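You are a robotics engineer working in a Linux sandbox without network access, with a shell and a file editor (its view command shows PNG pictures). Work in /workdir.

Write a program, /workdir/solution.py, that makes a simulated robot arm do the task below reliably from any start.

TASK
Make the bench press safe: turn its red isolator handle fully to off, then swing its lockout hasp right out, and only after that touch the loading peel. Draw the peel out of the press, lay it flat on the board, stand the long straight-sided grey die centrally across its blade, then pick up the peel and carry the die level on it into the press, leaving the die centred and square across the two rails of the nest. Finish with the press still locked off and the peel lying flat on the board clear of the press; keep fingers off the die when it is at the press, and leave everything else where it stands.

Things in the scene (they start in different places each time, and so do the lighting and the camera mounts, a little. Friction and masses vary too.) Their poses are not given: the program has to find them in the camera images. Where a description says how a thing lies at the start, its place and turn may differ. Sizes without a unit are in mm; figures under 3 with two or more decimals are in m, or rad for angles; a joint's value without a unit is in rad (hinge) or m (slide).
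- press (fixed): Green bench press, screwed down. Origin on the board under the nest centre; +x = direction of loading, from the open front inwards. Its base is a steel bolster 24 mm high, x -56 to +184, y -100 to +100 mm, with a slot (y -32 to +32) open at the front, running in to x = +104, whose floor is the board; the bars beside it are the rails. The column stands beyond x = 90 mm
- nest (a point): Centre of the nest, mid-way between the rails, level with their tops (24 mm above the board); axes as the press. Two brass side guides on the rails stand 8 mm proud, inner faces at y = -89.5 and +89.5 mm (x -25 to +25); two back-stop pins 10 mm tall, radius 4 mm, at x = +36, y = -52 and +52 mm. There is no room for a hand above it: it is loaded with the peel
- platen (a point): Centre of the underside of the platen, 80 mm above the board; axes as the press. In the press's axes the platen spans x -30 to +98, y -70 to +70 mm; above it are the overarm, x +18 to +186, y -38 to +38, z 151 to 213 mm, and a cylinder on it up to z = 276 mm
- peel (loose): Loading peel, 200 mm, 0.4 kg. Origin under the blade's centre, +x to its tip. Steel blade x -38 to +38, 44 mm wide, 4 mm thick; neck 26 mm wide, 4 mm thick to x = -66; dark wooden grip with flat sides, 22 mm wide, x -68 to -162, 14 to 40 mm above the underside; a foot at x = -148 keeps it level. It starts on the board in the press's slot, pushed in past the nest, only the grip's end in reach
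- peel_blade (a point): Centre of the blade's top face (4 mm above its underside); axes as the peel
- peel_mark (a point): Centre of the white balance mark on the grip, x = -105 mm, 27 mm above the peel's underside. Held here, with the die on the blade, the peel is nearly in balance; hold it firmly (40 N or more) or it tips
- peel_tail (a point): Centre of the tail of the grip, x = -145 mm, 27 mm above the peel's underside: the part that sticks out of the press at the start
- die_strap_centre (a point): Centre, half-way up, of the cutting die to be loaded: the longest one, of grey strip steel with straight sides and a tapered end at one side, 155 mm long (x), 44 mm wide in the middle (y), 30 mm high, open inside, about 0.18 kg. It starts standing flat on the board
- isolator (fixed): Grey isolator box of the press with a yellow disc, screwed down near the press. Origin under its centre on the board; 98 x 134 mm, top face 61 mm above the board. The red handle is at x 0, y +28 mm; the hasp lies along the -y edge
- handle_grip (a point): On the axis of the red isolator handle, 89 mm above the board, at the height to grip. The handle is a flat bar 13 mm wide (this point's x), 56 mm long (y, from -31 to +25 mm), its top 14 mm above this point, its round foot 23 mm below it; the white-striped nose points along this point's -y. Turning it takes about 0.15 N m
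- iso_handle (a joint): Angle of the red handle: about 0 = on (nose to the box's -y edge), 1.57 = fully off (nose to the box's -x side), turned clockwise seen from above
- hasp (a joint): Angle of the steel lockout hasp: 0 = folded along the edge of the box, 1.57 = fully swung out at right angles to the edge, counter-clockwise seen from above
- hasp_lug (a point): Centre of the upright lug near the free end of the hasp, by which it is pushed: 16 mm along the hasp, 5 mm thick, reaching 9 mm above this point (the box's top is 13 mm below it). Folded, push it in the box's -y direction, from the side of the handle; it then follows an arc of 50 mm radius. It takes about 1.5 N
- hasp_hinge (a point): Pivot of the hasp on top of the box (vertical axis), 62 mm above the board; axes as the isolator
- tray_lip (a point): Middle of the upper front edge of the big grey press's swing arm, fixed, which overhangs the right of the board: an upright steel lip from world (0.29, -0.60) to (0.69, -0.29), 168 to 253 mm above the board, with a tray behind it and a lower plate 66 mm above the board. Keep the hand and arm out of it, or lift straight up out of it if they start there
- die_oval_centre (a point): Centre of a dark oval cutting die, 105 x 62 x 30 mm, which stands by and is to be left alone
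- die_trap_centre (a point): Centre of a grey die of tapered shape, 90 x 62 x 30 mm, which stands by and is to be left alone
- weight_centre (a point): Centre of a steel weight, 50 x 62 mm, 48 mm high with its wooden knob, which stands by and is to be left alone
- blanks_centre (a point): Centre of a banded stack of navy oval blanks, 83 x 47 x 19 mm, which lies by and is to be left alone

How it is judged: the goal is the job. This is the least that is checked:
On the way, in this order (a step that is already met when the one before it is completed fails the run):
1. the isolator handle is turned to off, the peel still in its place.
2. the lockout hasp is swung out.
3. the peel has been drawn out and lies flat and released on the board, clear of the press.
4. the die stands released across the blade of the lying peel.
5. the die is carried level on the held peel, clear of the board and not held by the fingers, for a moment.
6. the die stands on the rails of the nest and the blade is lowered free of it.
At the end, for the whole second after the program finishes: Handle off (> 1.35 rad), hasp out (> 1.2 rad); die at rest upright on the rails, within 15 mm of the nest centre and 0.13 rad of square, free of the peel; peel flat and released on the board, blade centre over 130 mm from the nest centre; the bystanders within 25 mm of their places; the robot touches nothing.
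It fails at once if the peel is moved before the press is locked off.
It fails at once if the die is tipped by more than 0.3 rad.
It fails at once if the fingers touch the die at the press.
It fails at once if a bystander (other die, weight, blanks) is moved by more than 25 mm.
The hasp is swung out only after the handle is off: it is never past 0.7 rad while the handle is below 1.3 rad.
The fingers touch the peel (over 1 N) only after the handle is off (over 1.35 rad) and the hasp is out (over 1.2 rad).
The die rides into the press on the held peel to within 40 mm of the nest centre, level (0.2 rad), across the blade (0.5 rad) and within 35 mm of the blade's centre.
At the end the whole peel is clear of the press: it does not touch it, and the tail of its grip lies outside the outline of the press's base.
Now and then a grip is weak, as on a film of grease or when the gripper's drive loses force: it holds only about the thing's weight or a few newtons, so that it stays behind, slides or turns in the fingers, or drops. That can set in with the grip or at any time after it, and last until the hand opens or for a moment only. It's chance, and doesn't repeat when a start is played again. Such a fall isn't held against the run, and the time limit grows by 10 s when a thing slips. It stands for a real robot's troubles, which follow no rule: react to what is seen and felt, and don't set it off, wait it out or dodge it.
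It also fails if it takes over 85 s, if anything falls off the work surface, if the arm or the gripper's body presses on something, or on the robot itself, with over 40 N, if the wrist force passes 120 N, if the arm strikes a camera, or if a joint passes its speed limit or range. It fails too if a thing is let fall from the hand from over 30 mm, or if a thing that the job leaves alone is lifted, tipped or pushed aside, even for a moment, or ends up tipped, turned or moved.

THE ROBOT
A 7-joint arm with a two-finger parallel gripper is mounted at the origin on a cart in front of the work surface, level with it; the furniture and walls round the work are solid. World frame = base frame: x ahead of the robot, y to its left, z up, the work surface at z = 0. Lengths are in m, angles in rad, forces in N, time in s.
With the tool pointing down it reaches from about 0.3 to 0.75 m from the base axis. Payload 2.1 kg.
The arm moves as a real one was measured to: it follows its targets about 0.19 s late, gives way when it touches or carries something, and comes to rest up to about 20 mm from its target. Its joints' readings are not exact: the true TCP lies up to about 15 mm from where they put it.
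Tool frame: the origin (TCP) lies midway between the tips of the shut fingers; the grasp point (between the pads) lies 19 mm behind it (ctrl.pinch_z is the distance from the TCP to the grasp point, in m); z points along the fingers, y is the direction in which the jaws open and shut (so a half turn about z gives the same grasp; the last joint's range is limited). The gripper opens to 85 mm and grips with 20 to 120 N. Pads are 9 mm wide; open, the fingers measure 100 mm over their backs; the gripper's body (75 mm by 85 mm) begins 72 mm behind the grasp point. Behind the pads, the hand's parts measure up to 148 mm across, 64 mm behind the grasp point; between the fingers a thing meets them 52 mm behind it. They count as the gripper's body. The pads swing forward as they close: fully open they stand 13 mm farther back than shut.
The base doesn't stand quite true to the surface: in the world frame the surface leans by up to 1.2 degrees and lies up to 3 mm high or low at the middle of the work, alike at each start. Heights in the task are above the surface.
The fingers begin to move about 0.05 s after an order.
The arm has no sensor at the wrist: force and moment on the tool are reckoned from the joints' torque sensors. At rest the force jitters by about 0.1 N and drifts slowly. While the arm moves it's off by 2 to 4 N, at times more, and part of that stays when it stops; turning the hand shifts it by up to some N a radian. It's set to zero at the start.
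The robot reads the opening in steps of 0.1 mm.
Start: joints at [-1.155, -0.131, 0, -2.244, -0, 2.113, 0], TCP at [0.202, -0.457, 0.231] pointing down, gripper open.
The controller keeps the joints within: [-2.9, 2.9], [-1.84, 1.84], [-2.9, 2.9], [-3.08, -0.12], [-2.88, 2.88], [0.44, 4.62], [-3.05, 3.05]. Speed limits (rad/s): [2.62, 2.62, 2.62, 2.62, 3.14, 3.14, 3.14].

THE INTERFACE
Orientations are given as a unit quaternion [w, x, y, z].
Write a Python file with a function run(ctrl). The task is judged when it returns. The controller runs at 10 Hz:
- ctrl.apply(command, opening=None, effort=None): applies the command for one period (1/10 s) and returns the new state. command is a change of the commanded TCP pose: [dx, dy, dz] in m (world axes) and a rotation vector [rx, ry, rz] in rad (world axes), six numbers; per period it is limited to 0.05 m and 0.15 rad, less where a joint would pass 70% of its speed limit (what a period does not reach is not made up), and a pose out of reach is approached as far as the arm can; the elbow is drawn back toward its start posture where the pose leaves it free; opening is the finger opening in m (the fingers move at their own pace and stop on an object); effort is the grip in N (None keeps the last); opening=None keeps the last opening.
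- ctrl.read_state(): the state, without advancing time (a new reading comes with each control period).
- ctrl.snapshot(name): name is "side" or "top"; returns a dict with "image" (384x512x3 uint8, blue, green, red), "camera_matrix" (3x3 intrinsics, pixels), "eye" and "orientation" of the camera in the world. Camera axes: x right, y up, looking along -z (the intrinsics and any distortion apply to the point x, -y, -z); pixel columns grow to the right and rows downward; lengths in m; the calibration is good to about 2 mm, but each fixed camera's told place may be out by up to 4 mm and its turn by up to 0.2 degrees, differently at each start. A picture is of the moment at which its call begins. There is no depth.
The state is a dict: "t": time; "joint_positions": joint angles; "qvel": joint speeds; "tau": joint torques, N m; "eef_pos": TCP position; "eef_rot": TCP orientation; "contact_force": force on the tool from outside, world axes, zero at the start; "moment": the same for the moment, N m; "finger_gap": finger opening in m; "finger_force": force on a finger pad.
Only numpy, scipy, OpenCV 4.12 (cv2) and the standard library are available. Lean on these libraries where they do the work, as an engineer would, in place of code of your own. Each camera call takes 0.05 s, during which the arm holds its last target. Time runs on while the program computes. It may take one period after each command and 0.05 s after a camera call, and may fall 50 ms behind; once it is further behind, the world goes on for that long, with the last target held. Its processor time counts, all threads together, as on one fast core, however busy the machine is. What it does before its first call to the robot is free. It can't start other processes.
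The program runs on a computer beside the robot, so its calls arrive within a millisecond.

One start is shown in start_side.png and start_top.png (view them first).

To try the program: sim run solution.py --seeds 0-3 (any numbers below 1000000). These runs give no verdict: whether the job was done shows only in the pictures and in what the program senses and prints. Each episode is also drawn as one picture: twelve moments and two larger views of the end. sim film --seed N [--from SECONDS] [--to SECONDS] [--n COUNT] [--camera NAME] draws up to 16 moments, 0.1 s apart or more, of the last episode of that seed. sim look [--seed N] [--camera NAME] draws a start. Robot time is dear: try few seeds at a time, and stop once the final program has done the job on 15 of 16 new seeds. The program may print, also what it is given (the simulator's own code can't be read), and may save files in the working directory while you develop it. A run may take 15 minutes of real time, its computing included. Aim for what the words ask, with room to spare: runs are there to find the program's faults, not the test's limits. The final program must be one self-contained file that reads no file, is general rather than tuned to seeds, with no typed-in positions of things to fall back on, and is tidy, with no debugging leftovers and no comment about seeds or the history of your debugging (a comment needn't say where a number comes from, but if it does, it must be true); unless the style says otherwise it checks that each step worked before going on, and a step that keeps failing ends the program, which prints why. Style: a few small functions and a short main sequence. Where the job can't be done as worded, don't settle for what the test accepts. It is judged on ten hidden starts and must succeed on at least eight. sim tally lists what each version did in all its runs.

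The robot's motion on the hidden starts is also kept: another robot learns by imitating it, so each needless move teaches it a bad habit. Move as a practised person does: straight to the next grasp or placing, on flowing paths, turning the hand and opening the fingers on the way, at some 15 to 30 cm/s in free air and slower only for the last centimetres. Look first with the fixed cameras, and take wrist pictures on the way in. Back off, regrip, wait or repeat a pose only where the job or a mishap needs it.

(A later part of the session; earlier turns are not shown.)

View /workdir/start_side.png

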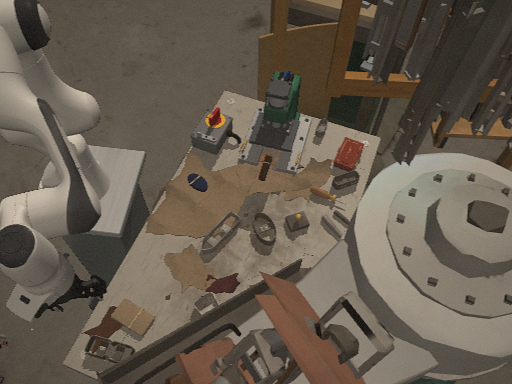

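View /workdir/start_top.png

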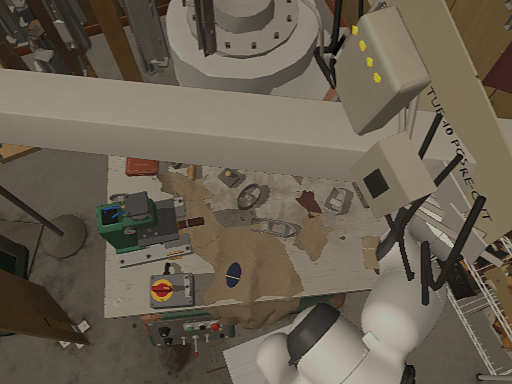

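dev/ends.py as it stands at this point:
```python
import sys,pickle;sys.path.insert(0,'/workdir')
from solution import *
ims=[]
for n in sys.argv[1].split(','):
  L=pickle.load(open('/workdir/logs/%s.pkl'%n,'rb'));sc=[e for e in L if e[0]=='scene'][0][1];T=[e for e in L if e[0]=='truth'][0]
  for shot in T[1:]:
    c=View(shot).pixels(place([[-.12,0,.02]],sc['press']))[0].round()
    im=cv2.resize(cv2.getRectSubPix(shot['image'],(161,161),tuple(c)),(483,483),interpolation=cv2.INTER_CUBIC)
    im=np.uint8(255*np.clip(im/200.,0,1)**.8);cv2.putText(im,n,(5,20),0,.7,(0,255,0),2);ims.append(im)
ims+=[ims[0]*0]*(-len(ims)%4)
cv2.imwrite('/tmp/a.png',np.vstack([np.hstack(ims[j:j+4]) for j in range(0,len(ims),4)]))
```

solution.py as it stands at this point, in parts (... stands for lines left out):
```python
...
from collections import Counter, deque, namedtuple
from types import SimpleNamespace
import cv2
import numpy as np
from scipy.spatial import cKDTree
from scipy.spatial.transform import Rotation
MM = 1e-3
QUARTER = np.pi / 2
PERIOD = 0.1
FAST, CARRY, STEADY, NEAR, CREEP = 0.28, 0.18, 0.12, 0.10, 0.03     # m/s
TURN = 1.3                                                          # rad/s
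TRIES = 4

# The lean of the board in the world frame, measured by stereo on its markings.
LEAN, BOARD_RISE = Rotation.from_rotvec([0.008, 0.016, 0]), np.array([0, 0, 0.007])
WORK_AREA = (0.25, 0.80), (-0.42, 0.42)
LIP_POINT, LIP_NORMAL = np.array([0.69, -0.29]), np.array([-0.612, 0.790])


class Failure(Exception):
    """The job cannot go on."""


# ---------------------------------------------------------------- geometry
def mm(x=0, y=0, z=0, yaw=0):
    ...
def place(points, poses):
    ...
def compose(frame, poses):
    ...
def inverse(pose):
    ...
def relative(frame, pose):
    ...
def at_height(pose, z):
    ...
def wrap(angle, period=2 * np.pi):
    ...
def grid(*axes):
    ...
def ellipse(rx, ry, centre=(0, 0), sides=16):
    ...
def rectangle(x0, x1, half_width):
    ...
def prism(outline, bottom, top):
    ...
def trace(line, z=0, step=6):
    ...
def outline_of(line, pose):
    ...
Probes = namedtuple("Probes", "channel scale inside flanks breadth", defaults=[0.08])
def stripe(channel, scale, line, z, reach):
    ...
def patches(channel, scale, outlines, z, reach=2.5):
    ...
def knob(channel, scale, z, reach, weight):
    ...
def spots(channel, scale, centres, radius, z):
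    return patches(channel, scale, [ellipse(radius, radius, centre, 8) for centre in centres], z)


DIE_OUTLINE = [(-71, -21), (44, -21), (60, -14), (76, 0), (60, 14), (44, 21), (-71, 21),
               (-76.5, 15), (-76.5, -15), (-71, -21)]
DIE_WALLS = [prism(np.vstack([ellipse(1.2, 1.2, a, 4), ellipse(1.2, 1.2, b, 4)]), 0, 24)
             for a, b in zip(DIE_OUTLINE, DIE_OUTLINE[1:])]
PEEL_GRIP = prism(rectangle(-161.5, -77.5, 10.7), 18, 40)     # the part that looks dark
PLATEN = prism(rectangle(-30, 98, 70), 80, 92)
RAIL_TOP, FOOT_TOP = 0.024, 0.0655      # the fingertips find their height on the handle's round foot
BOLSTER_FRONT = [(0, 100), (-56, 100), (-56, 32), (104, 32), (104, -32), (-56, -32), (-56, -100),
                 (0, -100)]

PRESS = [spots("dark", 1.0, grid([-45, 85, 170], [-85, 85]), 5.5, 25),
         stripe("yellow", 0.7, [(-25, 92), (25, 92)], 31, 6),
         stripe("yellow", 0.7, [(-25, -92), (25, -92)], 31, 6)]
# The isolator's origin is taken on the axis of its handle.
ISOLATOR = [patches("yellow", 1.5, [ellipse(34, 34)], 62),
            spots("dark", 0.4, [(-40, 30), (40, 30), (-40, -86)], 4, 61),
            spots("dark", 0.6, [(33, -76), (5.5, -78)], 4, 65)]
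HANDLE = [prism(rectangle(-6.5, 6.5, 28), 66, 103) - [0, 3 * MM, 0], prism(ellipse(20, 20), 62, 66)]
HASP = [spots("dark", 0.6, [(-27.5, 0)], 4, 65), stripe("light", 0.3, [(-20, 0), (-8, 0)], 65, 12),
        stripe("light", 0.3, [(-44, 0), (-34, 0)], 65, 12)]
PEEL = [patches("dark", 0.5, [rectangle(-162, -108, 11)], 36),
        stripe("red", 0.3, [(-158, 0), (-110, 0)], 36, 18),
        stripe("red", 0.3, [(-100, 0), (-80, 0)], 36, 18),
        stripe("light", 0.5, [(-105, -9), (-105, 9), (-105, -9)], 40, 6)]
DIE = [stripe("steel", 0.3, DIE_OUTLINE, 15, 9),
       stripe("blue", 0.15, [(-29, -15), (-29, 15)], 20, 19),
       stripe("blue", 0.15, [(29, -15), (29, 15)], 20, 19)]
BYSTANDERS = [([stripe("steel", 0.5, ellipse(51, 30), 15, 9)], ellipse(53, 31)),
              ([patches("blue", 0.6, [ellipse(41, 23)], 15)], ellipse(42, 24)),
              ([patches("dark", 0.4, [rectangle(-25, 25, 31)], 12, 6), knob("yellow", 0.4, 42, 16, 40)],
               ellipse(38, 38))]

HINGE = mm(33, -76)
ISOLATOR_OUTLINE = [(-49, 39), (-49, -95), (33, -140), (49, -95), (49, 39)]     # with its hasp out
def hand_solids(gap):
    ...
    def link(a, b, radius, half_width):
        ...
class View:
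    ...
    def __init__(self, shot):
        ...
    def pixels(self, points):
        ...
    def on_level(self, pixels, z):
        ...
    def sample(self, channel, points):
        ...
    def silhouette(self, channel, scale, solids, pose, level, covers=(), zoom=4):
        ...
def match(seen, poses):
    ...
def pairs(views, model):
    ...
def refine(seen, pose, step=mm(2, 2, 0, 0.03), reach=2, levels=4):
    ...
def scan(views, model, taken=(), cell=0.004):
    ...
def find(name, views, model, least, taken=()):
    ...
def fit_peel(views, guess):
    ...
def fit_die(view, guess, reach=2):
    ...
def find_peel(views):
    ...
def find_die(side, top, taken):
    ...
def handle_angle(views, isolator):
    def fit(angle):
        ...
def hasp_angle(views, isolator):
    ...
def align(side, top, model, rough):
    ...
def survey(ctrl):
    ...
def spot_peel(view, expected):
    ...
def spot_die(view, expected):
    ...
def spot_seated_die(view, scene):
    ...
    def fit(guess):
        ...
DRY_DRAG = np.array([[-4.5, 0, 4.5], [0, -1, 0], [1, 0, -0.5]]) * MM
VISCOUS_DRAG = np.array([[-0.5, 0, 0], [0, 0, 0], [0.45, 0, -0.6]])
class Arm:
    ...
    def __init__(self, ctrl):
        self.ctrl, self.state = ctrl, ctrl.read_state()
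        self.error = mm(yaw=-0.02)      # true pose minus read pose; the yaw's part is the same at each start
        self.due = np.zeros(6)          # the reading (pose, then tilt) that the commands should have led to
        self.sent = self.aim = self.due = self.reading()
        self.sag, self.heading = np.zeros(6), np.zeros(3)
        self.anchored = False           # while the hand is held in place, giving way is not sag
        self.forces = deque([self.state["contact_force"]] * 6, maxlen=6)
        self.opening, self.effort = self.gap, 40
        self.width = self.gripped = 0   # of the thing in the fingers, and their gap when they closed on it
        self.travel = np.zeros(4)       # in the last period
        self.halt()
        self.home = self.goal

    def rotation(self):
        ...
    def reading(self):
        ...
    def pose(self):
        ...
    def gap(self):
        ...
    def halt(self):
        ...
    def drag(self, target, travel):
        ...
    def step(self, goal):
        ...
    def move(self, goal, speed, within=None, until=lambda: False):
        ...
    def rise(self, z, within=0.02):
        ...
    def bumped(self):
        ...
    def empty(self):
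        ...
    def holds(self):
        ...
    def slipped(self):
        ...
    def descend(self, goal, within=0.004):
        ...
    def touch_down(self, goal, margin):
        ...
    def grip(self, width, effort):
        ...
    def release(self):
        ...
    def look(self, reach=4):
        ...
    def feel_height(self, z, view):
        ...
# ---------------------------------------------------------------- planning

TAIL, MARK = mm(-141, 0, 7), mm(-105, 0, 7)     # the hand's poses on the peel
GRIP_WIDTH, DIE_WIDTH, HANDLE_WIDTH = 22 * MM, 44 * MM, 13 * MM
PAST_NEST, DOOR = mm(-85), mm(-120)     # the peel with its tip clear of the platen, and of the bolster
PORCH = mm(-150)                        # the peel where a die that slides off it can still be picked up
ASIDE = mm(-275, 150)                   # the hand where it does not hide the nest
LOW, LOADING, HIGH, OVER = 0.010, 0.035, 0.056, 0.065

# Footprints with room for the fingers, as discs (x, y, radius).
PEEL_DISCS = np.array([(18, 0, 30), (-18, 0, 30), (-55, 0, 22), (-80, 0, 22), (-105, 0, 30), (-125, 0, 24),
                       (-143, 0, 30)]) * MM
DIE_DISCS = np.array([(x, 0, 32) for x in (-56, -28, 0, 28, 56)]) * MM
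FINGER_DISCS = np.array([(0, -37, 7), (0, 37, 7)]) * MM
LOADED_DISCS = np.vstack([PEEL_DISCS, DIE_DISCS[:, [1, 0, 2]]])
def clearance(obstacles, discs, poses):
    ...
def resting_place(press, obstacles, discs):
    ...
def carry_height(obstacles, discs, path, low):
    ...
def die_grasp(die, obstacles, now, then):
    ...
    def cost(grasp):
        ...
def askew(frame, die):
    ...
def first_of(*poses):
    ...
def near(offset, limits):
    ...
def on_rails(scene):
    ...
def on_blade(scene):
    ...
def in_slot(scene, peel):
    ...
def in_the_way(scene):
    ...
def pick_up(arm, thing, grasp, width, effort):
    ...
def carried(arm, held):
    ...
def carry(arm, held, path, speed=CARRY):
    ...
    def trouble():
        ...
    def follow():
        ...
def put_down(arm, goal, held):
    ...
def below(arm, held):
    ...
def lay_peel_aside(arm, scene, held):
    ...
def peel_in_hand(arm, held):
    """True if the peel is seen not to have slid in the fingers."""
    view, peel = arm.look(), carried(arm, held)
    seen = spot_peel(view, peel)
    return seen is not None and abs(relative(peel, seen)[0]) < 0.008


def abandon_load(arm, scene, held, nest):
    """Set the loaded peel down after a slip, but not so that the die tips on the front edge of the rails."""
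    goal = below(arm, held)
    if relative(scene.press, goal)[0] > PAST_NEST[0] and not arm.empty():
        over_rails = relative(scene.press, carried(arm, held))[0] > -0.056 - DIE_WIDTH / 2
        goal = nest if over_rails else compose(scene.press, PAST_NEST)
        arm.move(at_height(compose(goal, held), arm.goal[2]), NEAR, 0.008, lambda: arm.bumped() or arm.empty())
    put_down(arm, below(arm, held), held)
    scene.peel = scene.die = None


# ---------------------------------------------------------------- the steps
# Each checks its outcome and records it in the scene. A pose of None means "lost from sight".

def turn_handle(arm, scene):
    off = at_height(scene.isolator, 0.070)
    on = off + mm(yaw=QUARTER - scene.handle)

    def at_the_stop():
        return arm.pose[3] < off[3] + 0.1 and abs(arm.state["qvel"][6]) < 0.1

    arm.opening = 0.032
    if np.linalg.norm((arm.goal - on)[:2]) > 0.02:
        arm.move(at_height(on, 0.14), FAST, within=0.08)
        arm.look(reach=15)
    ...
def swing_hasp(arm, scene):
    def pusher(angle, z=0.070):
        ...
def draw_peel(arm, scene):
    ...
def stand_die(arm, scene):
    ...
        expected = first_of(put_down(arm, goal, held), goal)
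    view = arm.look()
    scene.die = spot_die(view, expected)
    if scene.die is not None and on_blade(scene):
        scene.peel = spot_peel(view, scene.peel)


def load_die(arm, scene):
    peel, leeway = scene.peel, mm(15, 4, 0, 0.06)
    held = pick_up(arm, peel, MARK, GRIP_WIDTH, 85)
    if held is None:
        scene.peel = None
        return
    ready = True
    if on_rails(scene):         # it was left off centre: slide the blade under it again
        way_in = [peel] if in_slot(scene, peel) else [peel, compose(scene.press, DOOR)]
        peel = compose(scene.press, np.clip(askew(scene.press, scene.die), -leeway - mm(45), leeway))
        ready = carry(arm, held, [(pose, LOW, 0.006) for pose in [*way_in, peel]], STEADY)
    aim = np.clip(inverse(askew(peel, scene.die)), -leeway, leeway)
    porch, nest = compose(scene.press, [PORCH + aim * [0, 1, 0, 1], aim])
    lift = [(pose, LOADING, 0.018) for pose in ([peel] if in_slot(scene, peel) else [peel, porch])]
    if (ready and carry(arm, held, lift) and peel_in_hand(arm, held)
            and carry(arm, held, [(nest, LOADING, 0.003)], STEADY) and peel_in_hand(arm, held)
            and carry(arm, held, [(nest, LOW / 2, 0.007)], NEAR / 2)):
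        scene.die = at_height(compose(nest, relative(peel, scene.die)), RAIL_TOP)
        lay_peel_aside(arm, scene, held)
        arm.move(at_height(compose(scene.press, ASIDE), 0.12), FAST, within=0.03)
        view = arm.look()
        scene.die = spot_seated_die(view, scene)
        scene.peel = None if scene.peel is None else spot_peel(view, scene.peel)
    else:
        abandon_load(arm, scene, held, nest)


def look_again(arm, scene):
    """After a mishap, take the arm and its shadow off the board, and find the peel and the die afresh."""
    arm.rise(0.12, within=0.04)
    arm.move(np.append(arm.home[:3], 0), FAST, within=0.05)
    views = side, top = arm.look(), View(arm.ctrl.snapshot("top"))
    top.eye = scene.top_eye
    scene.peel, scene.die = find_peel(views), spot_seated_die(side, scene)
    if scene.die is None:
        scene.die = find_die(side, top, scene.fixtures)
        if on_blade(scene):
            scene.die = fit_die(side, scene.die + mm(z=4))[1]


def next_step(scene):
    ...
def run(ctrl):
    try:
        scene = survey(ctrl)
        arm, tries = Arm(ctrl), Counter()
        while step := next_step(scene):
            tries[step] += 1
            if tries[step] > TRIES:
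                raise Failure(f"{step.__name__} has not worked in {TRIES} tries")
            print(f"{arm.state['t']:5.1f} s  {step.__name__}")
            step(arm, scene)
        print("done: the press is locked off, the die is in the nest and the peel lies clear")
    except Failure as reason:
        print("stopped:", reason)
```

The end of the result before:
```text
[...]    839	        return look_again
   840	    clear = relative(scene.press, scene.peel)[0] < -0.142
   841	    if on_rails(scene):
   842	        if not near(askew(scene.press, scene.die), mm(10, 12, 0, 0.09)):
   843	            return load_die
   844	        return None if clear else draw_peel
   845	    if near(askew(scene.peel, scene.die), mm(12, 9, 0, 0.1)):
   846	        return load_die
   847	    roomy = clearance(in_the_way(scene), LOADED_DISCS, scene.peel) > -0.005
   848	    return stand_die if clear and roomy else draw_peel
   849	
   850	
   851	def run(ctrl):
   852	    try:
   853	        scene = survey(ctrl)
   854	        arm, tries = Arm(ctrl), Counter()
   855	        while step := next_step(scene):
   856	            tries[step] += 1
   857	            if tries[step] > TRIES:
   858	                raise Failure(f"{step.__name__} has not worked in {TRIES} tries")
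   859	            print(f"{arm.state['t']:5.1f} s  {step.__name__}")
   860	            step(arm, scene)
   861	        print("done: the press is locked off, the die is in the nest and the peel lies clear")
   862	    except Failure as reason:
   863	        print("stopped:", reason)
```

```bash
cd /workdir && python3 - <<'EOF'
s=open('solution.py').read()
def rep(a,b):
    global s
    assert s.count(a)==1,(s.count(a),a)
    s=s.replace(a,b)
def between(a,b,new):
    global s
    i=s.index(a);j=s.index(b,i);s=s[:i]+new+s[j:]
between('def abandon_load','# ---------------------------------------------------------------- the steps','''def slide_under_die(arm, scene, held):
    """Put the held peel's blade back under a die that stands off centre on the rails."""
    way_in = [scene.peel] if in_slot(scene, scene.peel) else [scene.peel, compose(scene.press, DOOR)]
    scene.peel = compose(scene.press, np.clip(askew(scene.press, scene.die), -LEEWAY - mm(45), LEEWAY))
    return carry(arm, held, [(pose, LOW, 0.006) for pose in [*way_in, scene.peel]], STEADY)


def seat_die(arm, scene, held):
    """Lift the die on the held peel, take it in over the nest and lower the blade free of it."""
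    aim = np.clip(inverse(askew(scene.peel, scene.die)), -LEEWAY, LEEWAY)
    porch, nest = compose(scene.press, [PORCH + aim * [0, 1, 0, 1], aim])
    lift = [scene.peel] if in_slot(scene, scene.peel) else [scene.peel, porch]
    scene.die = at_height(compose(nest, relative(scene.peel, scene.die)), RAIL_TOP)
    return (carry(arm, held, [(pose, LOADING, 0.018) for pose in lift]) and peel_in_hand(arm, held)
            and carry(arm, held, [(nest, LOADING, 0.003)], STEADY) and peel_in_hand(arm, held)
            and carry(arm, held, [(nest, LOW / 2, 0.007)], NEAR / 2))


def abandon_load(arm, scene, held):
    """Set the loaded peel down after a slip, but not so that the die tips on the front edge of the rails."""
    if relative(scene.press, below(arm, held))[0] > PAST_NEST[0] and not arm.empty():
        over_rails = relative(scene.press, carried(arm, held))[0] > RAIL_FRONT - DIE_WIDTH / 2
        refuge = compose(scene.press if over_rails else compose(scene.press, PAST_NEST), held)
        arm.move(at_height(refuge, arm.goal[2]), NEAR, 0.008, lambda: arm.bumped() or arm.empty())
    put_down(arm, below(arm, held), held)
    scene.peel = scene.die = None


''')
between('def load_die','def look_again','''def load_die(arm, scene):
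    held = pick_up(arm, scene.peel, MARK, GRIP_WIDTH, 85)
    if held is None:
        scene.peel = None
    elif (not on_rails(scene) or slide_under_die(arm, scene, held)) and seat_die(arm, scene, held):
        lay_peel_aside(arm, scene, held)
        arm.move(at_height(compose(scene.press, ASIDE), 0.12), FAST, within=0.03)
        view = arm.look()
        scene.die = spot_seated_die(view, scene)
        scene.peel = None if scene.peel is None else spot_peel(view, scene.peel)
    else:
        abandon_load(arm, scene, held)


''')
rep('''RAIL_TOP, FOOT_TOP = 0.024, 0.0655      # the fingertips find their height on the handle's round foot
''','''RAIL_TOP, RAIL_FRONT = 0.024, -0.056
FOOT_TOP = 0.0655       # the fingertips find their height on the handle's round foot
''')
rep('''LOW, LOADING, HIGH, OVER = 0.010, 0.035, 0.056, 0.065
''','''LEEWAY = mm(15, 4, 0, 0.06)             # how far the peel may be off the nest and still fit the slot
LOW, LOADING, HIGH = 0.010, 0.035, 0.056    # heights of a carried thing: under the die, over the rails, over all
OVER = 0.065                                # height of the empty hand between things
''')
rep('''WORK_AREA = (0.25, 0.80), (-0.42, 0.42)
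LIP_POINT, LIP_NORMAL = np.array([0.69, -0.29]), np.array([-0.612, 0.790])
''','''WORK_AREA = (0.25, 0.80), (-0.42, 0.42)                                         # where things are searched for
LIP_POINT, LIP_NORMAL = np.array([0.69, -0.29]), np.array([-0.612, 0.790])      # the big press's fixed lip
''')
rep('BYSTANDERS = [','# The oval die, the blanks and the weight, each with its footprint.\nBYSTANDERS = [')
rep("# true pose minus read pose; the yaw's part is the same at each start","# true pose minus read pose; the yaw was measured to read high")
rep("# Each checks its outcome and records it in the scene. A pose of None means \"lost from sight\".","# Each checks its outcome and records it in the scene. A pose of None means \"no longer known\".")
rep('''        print("done: the press is locked off, the die is in the nest and the peel lies clear")
''','''        x, y, _, yaw = askew(scene.press, scene.die)
        print(f"done: locked off, peel clear, die {np.hypot(x, y) / MM:.0f} mm off centre and {abs(yaw):.2f} rad off square")
''')
rep('''        print(f"done: locked off, peel clear, die {np.hypot(x, y) / MM:.0f} mm off centre and {abs(yaw):.2f} rad off square")
''','''        print(f"done: the die is seen {np.hypot(x, y) / MM:.0f} mm off centre and {abs(yaw):.2f} rad off square")
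''')
open('solution.py','w').write(s)
EOF
sed -n 280,565p solution.py; awk 'length>119{print FNR": "length}' solution.py; python3 -m pyflakes solution.py 2>&1 | head
```

```text
            kernel = np.zeros((2 * half + 1,) * 2, np.float32)
            for points, weight in [(inside, 1)] + [(flank, -1 / len(flanks)) for flank in flanks]:
                cells = np.rint(place(points, mm(yaw=yaw))[:, :2] / cell).astype(int) + half
                np.add.at(kernel, tuple(cells.T), weight)
            response = response + cv2.matchTemplate(plan, kernel, cv2.TM_CCORR)
        _, peak, _, (j, i) = cv2.minMaxLoc(response, free)
        found.append((peak, *centres[i, j], 0, wrap(yaw)))
    fits = [refine(pairs(views, model), np.array(hit[1:]), levels=2) for hit in sorted(found)[-10:]]
    return refine(pairs(views, model), max(fits, key=lambda fit: fit[0])[1])


def find(name, views, model, least, taken=()):
    score, pose = scan(views, model, taken)
    if score < least:
        raise Failure(f"cannot see the {name}")
    return pose


def fit_peel(views, guess):
    """Refine the peel's pose on the exact outline of its grip, and on its colours."""
    outlines = [(view, view.silhouette("dark", 0.6, [place(PEEL_GRIP, guess)], guess, 0.03)) for view in views]
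    return refine(outlines + pairs(views, PEEL[1:]), guess, mm(1.5, 1.5, 0, 0.015))[1]


def fit_die(view, guess, reach=2):
    """Refine the die's pose on the exact outline of its walls, and on its cross plates."""
    outline = view.silhouette("steel", 0.4, [place(wall, guess) for wall in DIE_WALLS], guess, 0.012)
    return refine(pairs([view], [outline, *DIE[1:]]), guess, reach=reach)


def find_peel(views):
    return fit_peel(views, find("peel", views, PEEL, 0.3))


def find_die(side, top, taken):
    """The side view counts double, as a beam hides part of the board from the top camera."""
    return fit_die(side, find("die", [side, side, top], DIE, 0.35, taken))[1]


def handle_angle(views, isolator):
    def fit(angle):
        solids = [place(solid, isolator - mm(yaw=angle)) for solid in HANDLE]
        return match([(view, view.silhouette("red", 1, solids, isolator, 0.08)) for view in views], [isolator])[0]

    return max(np.arange(0, 1.6, 0.04), key=fit)


def hasp_angle(views, isolator):
    angles = np.arange(0, 1.6, 0.02)
    poses = compose(isolator, HINGE) + np.outer(angles, mm(yaw=1))
    return angles[match(pairs(views, HASP), poses).argmax()]


def align(side, top, model, rough):
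    """A thing's pose in the side view. The top camera is shifted so that it sees it there too."""
    pose = refine(pairs([side], model), rough, reach=(13, 13, 0, 1))[1]
    top.eye += (pose - refine(pairs([top], model), pose, mm(2, 2), reach=13)[1])[:3]
    return pose


def survey(ctrl):
    """Locate everything in both cameras."""
    views = side, top = View(ctrl.snapshot("side")), View(ctrl.snapshot("top"))
    isolator = align(side, top, ISOLATOR, find("isolator", [top], ISOLATOR, 0.35))
    isolator = refine(pairs(views, ISOLATOR), isolator)[1]
    press = align(side, top, PRESS, find("press", views, PRESS, 0.25))
    fixtures = [*compose(isolator, [mm(), mm(0, -60)]),
                *compose(press, grid([0, 0.07, 0.14], [-0.08, 0, 0.08], [0], [0]))]
    peel, die = find_peel(views), find_die(side, top, fixtures)
    clutter = [outline_of(ISOLATOR_OUTLINE, isolator)]
    for model, outline in BYSTANDERS:
        fixtures.append(scan([side], model, [*fixtures, compose(peel, MARK), die])[1])
        clutter.append(outline_of(outline, fixtures[-1]))
    return SimpleNamespace(press=press, isolator=isolator, peel=peel, die=die,
                           handle=handle_angle(views, isolator), hasp=hasp_angle(views, isolator),
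                           fixtures=fixtures, clutter=np.vstack(clutter), top_eye=top.eye, first_view=side)


def spot_peel(view, expected):
    """The peel's pose, if it is seen near where it should be."""
    score, pose = refine(pairs([view], PEEL), expected, mm(3, 3, 0, 0.06), reach=(18, 3, 0, 2), levels=2)
    return fit_peel([view], pose) if score > 0.28 else None


def spot_die(view, expected):
    """The die's pose, if it is seen near where it should be."""
    score, pose = fit_die(view, expected, reach=5)
    return pose if score > 0.42 else None


def spot_seated_die(view, scene):
    """The die's pose, if it is seen on the rails, where the platen hides its back."""
    def fit(guess):
        walls = [place(wall, guess) for wall in DIE_WALLS]
        outline = view.silhouette("either", 0.4, walls, guess, 0.012, [place(PLATEN, scene.press)])
        return *refine([(view, outline)], guess, mm(2, 2, 0, 0.03), reach=(4, 6, 0, 4)), outline

    guesses = compose(scene.press, grid([0, -0.02, -0.04], [0], [RAIL_TOP], [-QUARTER, QUARTER]))
    score, pose, outline = max(map(fit, guesses), key=lambda hit: hit[0])
    when_empty = match([(scene.first_view, outline)], [pose])[0]
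    return pose if score > max(0.3, when_empty + 0.12) else None


# ---------------------------------------------------------------- the arm

# How far the joints' drag leaves the hand off its path (radial, across, up), fitted to free motion:
# by its direction of travel, and by its travel in one period.
DRY_DRAG = np.array([[-4.5, 0, 4.5], [0, -1, 0], [1, 0, -0.5]]) * MM
VISCOUS_DRAG = np.array([[-0.5, 0, 0], [0, 0, 0], [0.45, 0, -0.6]])


class Arm:
    """Steers the hand along smoothed straight lines, making up for its sag and its reading error."""

    def __init__(self, ctrl):
        self.ctrl, self.state = ctrl, ctrl.read_state()
        self.error = mm(yaw=-0.02)      # true pose minus read pose; the yaw was measured to read high
        self.due = np.zeros(6)          # the reading (pose, then tilt) that the commands should have led to
        self.sent = self.aim = self.due = self.reading()
        self.sag, self.heading = np.zeros(6), np.zeros(3)
        self.anchored = False           # while the hand is held in place, giving way is not sag
        self.forces = deque([self.state["contact_force"]] * 6, maxlen=6)
        self.opening, self.effort = self.gap, 40
        self.width = self.gripped = 0   # of the thing in the fingers, and their gap when they closed on it
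        self.travel = np.zeros(4)       # in the last period
        self.halt()
        self.home = self.goal

    def rotation(self):
        return LEAN.inv() * Rotation.from_quat(np.roll(self.state["eef_rot"], -1))

    def reading(self):
        axes = self.rotation().as_matrix()
        yaw = self.due[3] + wrap(np.arctan2(axes[1, 0], axes[0, 0]) - self.due[3])
        return np.r_[LEAN.inv().apply(self.state["eef_pos"]) - BOARD_RISE, yaw, axes[1, 2], -axes[0, 2]]

    @property
    def pose(self):
        return self.reading()[:4] + self.error

    @property
    def gap(self):
        return self.state["finger_gap"]

    def halt(self):
        """Stop at this height, coasting to rest sideways."""
        self.goal = self.pose + self.travel * [1.5, 1.5, 0, 0]
        self.recent = deque([self.goal - self.error] * 4, maxlen=4)

    def drag(self, target, travel):
        self.heading += travel / 0.004
        self.heading /= max(1, np.linalg.norm(self.heading))
        axes = Rotation.from_rotvec([0, 0, np.arctan2(target[1], target[0])]).as_matrix()
        return np.r_[axes @ (DRY_DRAG @ axes.T @ self.heading + VISCOUS_DRAG @ axes.T @ travel), 0, 0, 0]

    def step(self, goal):
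        """Run one control period."""
        previous, was, then = np.mean(self.recent, 0), self.pose, self.state["t"]
        self.recent.append(goal - self.error)
        target = np.mean(self.recent, 0)
        aim = np.r_[target, 0, 0] - self.sag
        command = aim - self.drag(target, (target - previous)[:3])
        old, new = (Rotation.from_rotvec([*c[4:], 0]) * Rotation.from_euler("z", c[3]) for c in (self.sent, command))
        change = LEAN.apply([(command - self.sent)[:3], (new * old.inv()).as_rotvec()]).ravel()
        self.state = self.ctrl.apply(change, opening=self.opening, effort=self.effort)
        self.due = self.due + (self.aim - self.due) * (1 - np.exp((then - self.state["t"]) / 0.133))
        self.goal, self.aim, self.sent, self.travel = goal, aim, command, self.pose - was
        self.forces.append(self.state["contact_force"])
        if not self.anchored:
            self.sag += 0.3 * (self.reading() - self.due - self.sag)

    def move(self, goal, speed, within=None, until=lambda: False):
        """Head for `goal`; flow on into the next move, or first get `within` reach of it.

        Returns False if `until` cut the move short.
        """
        way = goal - self.goal
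        count = max(1, round(max(np.linalg.norm(way[:3]) / speed, abs(way[3]) / TURN) / PERIOD + 0.3))
        for index, pose in enumerate([*np.linspace(self.goal, goal, count + 1)[1:], *[goal] * 10]):
            if index >= count and (within is None or np.linalg.norm((self.pose - goal) * [1, 1, 1, 0.06]) < within):
                break
            self.step(pose)
            if until():
                self.halt()
                return False
        return True

    def rise(self, z, within=0.02):
        self.anchored = False
        self.move(at_height(self.goal, z), CARRY, within)

    def bumped(self):
        change = self.forces[-1] - self.forces[0]
        return change[2] > 9 or np.linalg.norm(change[:2]) > 14

    def empty(self):
        """True if the thing has gone from the fingers. Their pads give by some millimetres."""
        return self.gap < self.width - 8 * MM

    def holds(self):
        return not self.empty() and self.gap < self.width + 2 * MM

    def slipped(self):
        """A sound grip keeps its gap; when it weakens or the thing shifts, the pads spring back or settle."""
        return abs(self.gap - self.gripped) > 0.35 * MM

    def descend(self, goal, within=0.004):
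        """Go down to `goal`. False if something is in the way, or the held thing drops."""
        return self.move(goal, NEAR, within, lambda: self.bumped() or self.empty())

    def touch_down(self, goal, margin):
        """Go down until something is felt. True if that is within `margin` of `goal`."""
        if not self.descend(goal + mm(z=margin / MM), within=0.012):
            return False
        free, sag = np.median(self.forces, 0)[2], self.sag[2]
        touched = not self.move(goal - mm(z=margin / MM), CREEP, 0.002, lambda: self.forces[-1][2] > free + 5)
        self.sag[2], self.anchored = sag, True
        return touched

    def grip(self, width, effort):
        """Close the fingers. True if they stop on something of this width."""
        self.opening, self.width, self.effort, self.anchored = 0, width, effort, True
        for _ in range(10):
            before = self.gap
            self.step(self.goal)
            if before - self.gap < 0.5 * MM and self.gap < width + 5 * MM:
                break
        self.gripped = self.gap
        return self.holds()

    def release(self):
        """Open the fingers clear of what is between them."""
        if self.width and not self.empty():
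            self.opening = min(max(self.width + 0.022, self.gap + 0.012), 0.085)
            for _ in range(8):
                self.step(self.goal)
                if self.gap > self.opening - 8 * MM:
                    break
        self.width = 0

    def look(self, reach=4):
        """Take a side picture, and correct the hand's position by its outline there."""
        view, pose, turn = View(self.ctrl.snapshot("side")), self.pose, self.rotation()
        solids, covers = ([turn.apply(piece) + pose[:3] for piece in group] for group in hand_solids(self.gap))
        outline = view.silhouette("dark", 1.2, solids, pose, 0.07, covers)
        score, seen = refine([(view, outline)], pose, mm(1.5, 1.5), reach)
        if score > 0.25:
            self.error = self.error + seen - pose
        return view

    def feel_height(self, z, view):
        """The fingertips rest at height z: slide the hand's position along the camera's line of sight."""
        sight = self.pose[:3] + [0, 0, 0.07] - view.eye
        self.error = self.error + np.append(sight / sight[2] * (z - self.pose[2]), 0)
        self.halt()


# ---------------------------------------------------------------- planning

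TAIL, MARK = mm(-141, 0, 7), mm(-105, 0, 7)     # the hand's poses on the peel
GRIP_WIDTH, DIE_WIDTH, HANDLE_WIDTH = 22 * MM, 44 * MM, 13 * MM
PAST_NEST, DOOR = mm(-85), mm(-120)     # the peel with its tip clear of the platen, and of the bolster
PORCH = mm(-150)                        # the peel where a die that slides off it can still be picked up
ASIDE = mm(-275, 150)                   # the hand where it does not hide the nest
LEEWAY = mm(15, 4, 0, 0.06)             # how far the peel may be off the nest and still fit the slot
LOW, LOADING, HIGH = 0.010, 0.035, 0.056    # heights of a carried thing: under the die, over the rails, over all
OVER = 0.065                                # height of the empty hand between things

# Footprints with room for the fingers, as discs (x, y, radius).
PEEL_DISCS = np.array([(18, 0, 30), (-18, 0, 30), (-55, 0, 22), (-80, 0, 22), (-105, 0, 30), (-125, 0, 24),
                       (-143, 0, 30)]) * MM
DIE_DISCS = np.array([(x, 0, 32) for x in (-56, -28, 0, 28, 56)]) * MM
FINGER_DISCS = np.array([(0, -37, 7), (0, 37, 7)]) * MM
LOADED_DISCS = np.vstack([PEEL_DISCS, DIE_DISCS[:, [1, 0, 2]]])


def clearance(obstacles, discs, poses):
    distances = cKDTree(obstacles[:, :2]).query(place(discs, poses)[..., :2])[0]
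    return (distances - discs[:, 2]).min(-1)


def resting_place(press, obstacles, discs):
    """A roomy place for the peel, well clear of the press but near the line of the slot."""
    local = grid(-np.arange(0.16, 0.24, 0.01), np.arange(-0.12, 0.121, 0.01), [0], np.arange(-0.8, 0.81, 0.1))
    poses = compose(press, local)
    room = np.minimum(clearance(np.vstack([obstacles, outline_of(BOLSTER_FRONT, press)]), discs, poses), 0.02)
```

```bash
cd /workdir && sed -i 's/arm.look(reach=15)/arm.look(reach=20)/; s/# heights of a carried thing: under the die, over the rails, over all/# a carried thing just off the board, over the rails, over everything/' solution.py && md5sum solution.py && cat > dev/filmends.py <<'EOF'
import sys,glob,os,cv2,numpy as np
ims=[]
for s in sys.argv[1:]:
    f=max(glob.glob('/workdir/pics/film_*_%s.png'%s),key=os.path.getmtime);im=cv2.imread(f)
    side=im[675:,600:];top=im[675:,:600]
    a=cv2.resize(side[90:330,190:430],(600,600),interpolation=cv2.INTER_CUBIC);b=cv2.resize(top[165:365,105:265],(480,600),interpolation=cv2.INTER_CUBIC)
    r=np.hstack([a,b[:,:400]]);cv2.putText(r,s,(5,25),0,.9,(0,255,0),2);ims.append(r)
ims+=[ims[0]*0]*(len(ims)%2)
cv2.imwrite('/tmp/a.png',np.vstack([np.hstack(ims[j:j+2]) for j in range(0,len(ims),2)]))
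EOF
sim run solution.py --seeds 300-303 && python3 dev/filmends.py 300 301 302 303
```

View /tmp/a.png

```text
4a3b5daa7908e349901ba461e5bb4ac8  solution.py
seed 300: ran (40.02 s, 1.07 s of it while the program computed)
  peaks (forces smoothed over 0.04 s; joint_speed as a share of its limit): {'wrist_N': 11.71, 'joint_speed': 0.48}
  printed:
      1.1 s  turn_handle
      9.5 s  swing_hasp
     14.6 s  draw_peel
     20.0 s  stand_die
     28.2 s  load_die
    done: the die is seen 4 mm off centre and 0.04 rad off square
seed 301: ran (38.68 s, 1.12 s of it while the program computed)
  peaks (forces smoothed over 0.04 s; joint_speed as a share of its limit): {'wrist_N': 13.34, 'joint_speed': 0.43}
  printed:
      1.1 s  turn_handle
      9.4 s  swing_hasp
     14.6 s  draw_peel
     19.9 s  stand_die
     25.9 s  load_die
    done: the die is seen 5 mm off centre and 0.02 rad off square
seed 302: ran (40.63 s, 1.08 s of it while the program computed)
  peaks (forces smoothed over 0.04 s; joint_speed as a share of its limit): {'wrist_N': 12.08, 'joint_speed': 0.47}
  printed:
      1.1 s  turn_handle
      9.6 s  swing_hasp
     14.7 s  draw_peel
     20.1 s  stand_die
     28.1 s  load_die
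    done: the die is seen 3 mm off centre and 0.01 rad off square
seed 303: ran (44.04 s, 1.09 s of it while the program computed)
  peaks (forces smoothed over 0.04 s; joint_speed as a share of its limit): {'wrist_N': 12.62, 'joint_speed': 0.46}
  printed:
      1.1 s  turn_handle
      9.5 s  swing_hasp
     14.6 s  draw_peel
     22.4 s  stand_die
     30.5 s  load_die
    done: the die is seen 4 mm off centre and 0.03 rad off square
seed 300 drawn, picture: /workdir/pics/film_78_300.png
seed 301 drawn, picture: /workdir/pics/film_78_301.png
seed 302 drawn, picture: /workdir/pics/film_78_302.png
seed 303 drawn, picture: /workdir/pics/film_78_303.png
4 run
```

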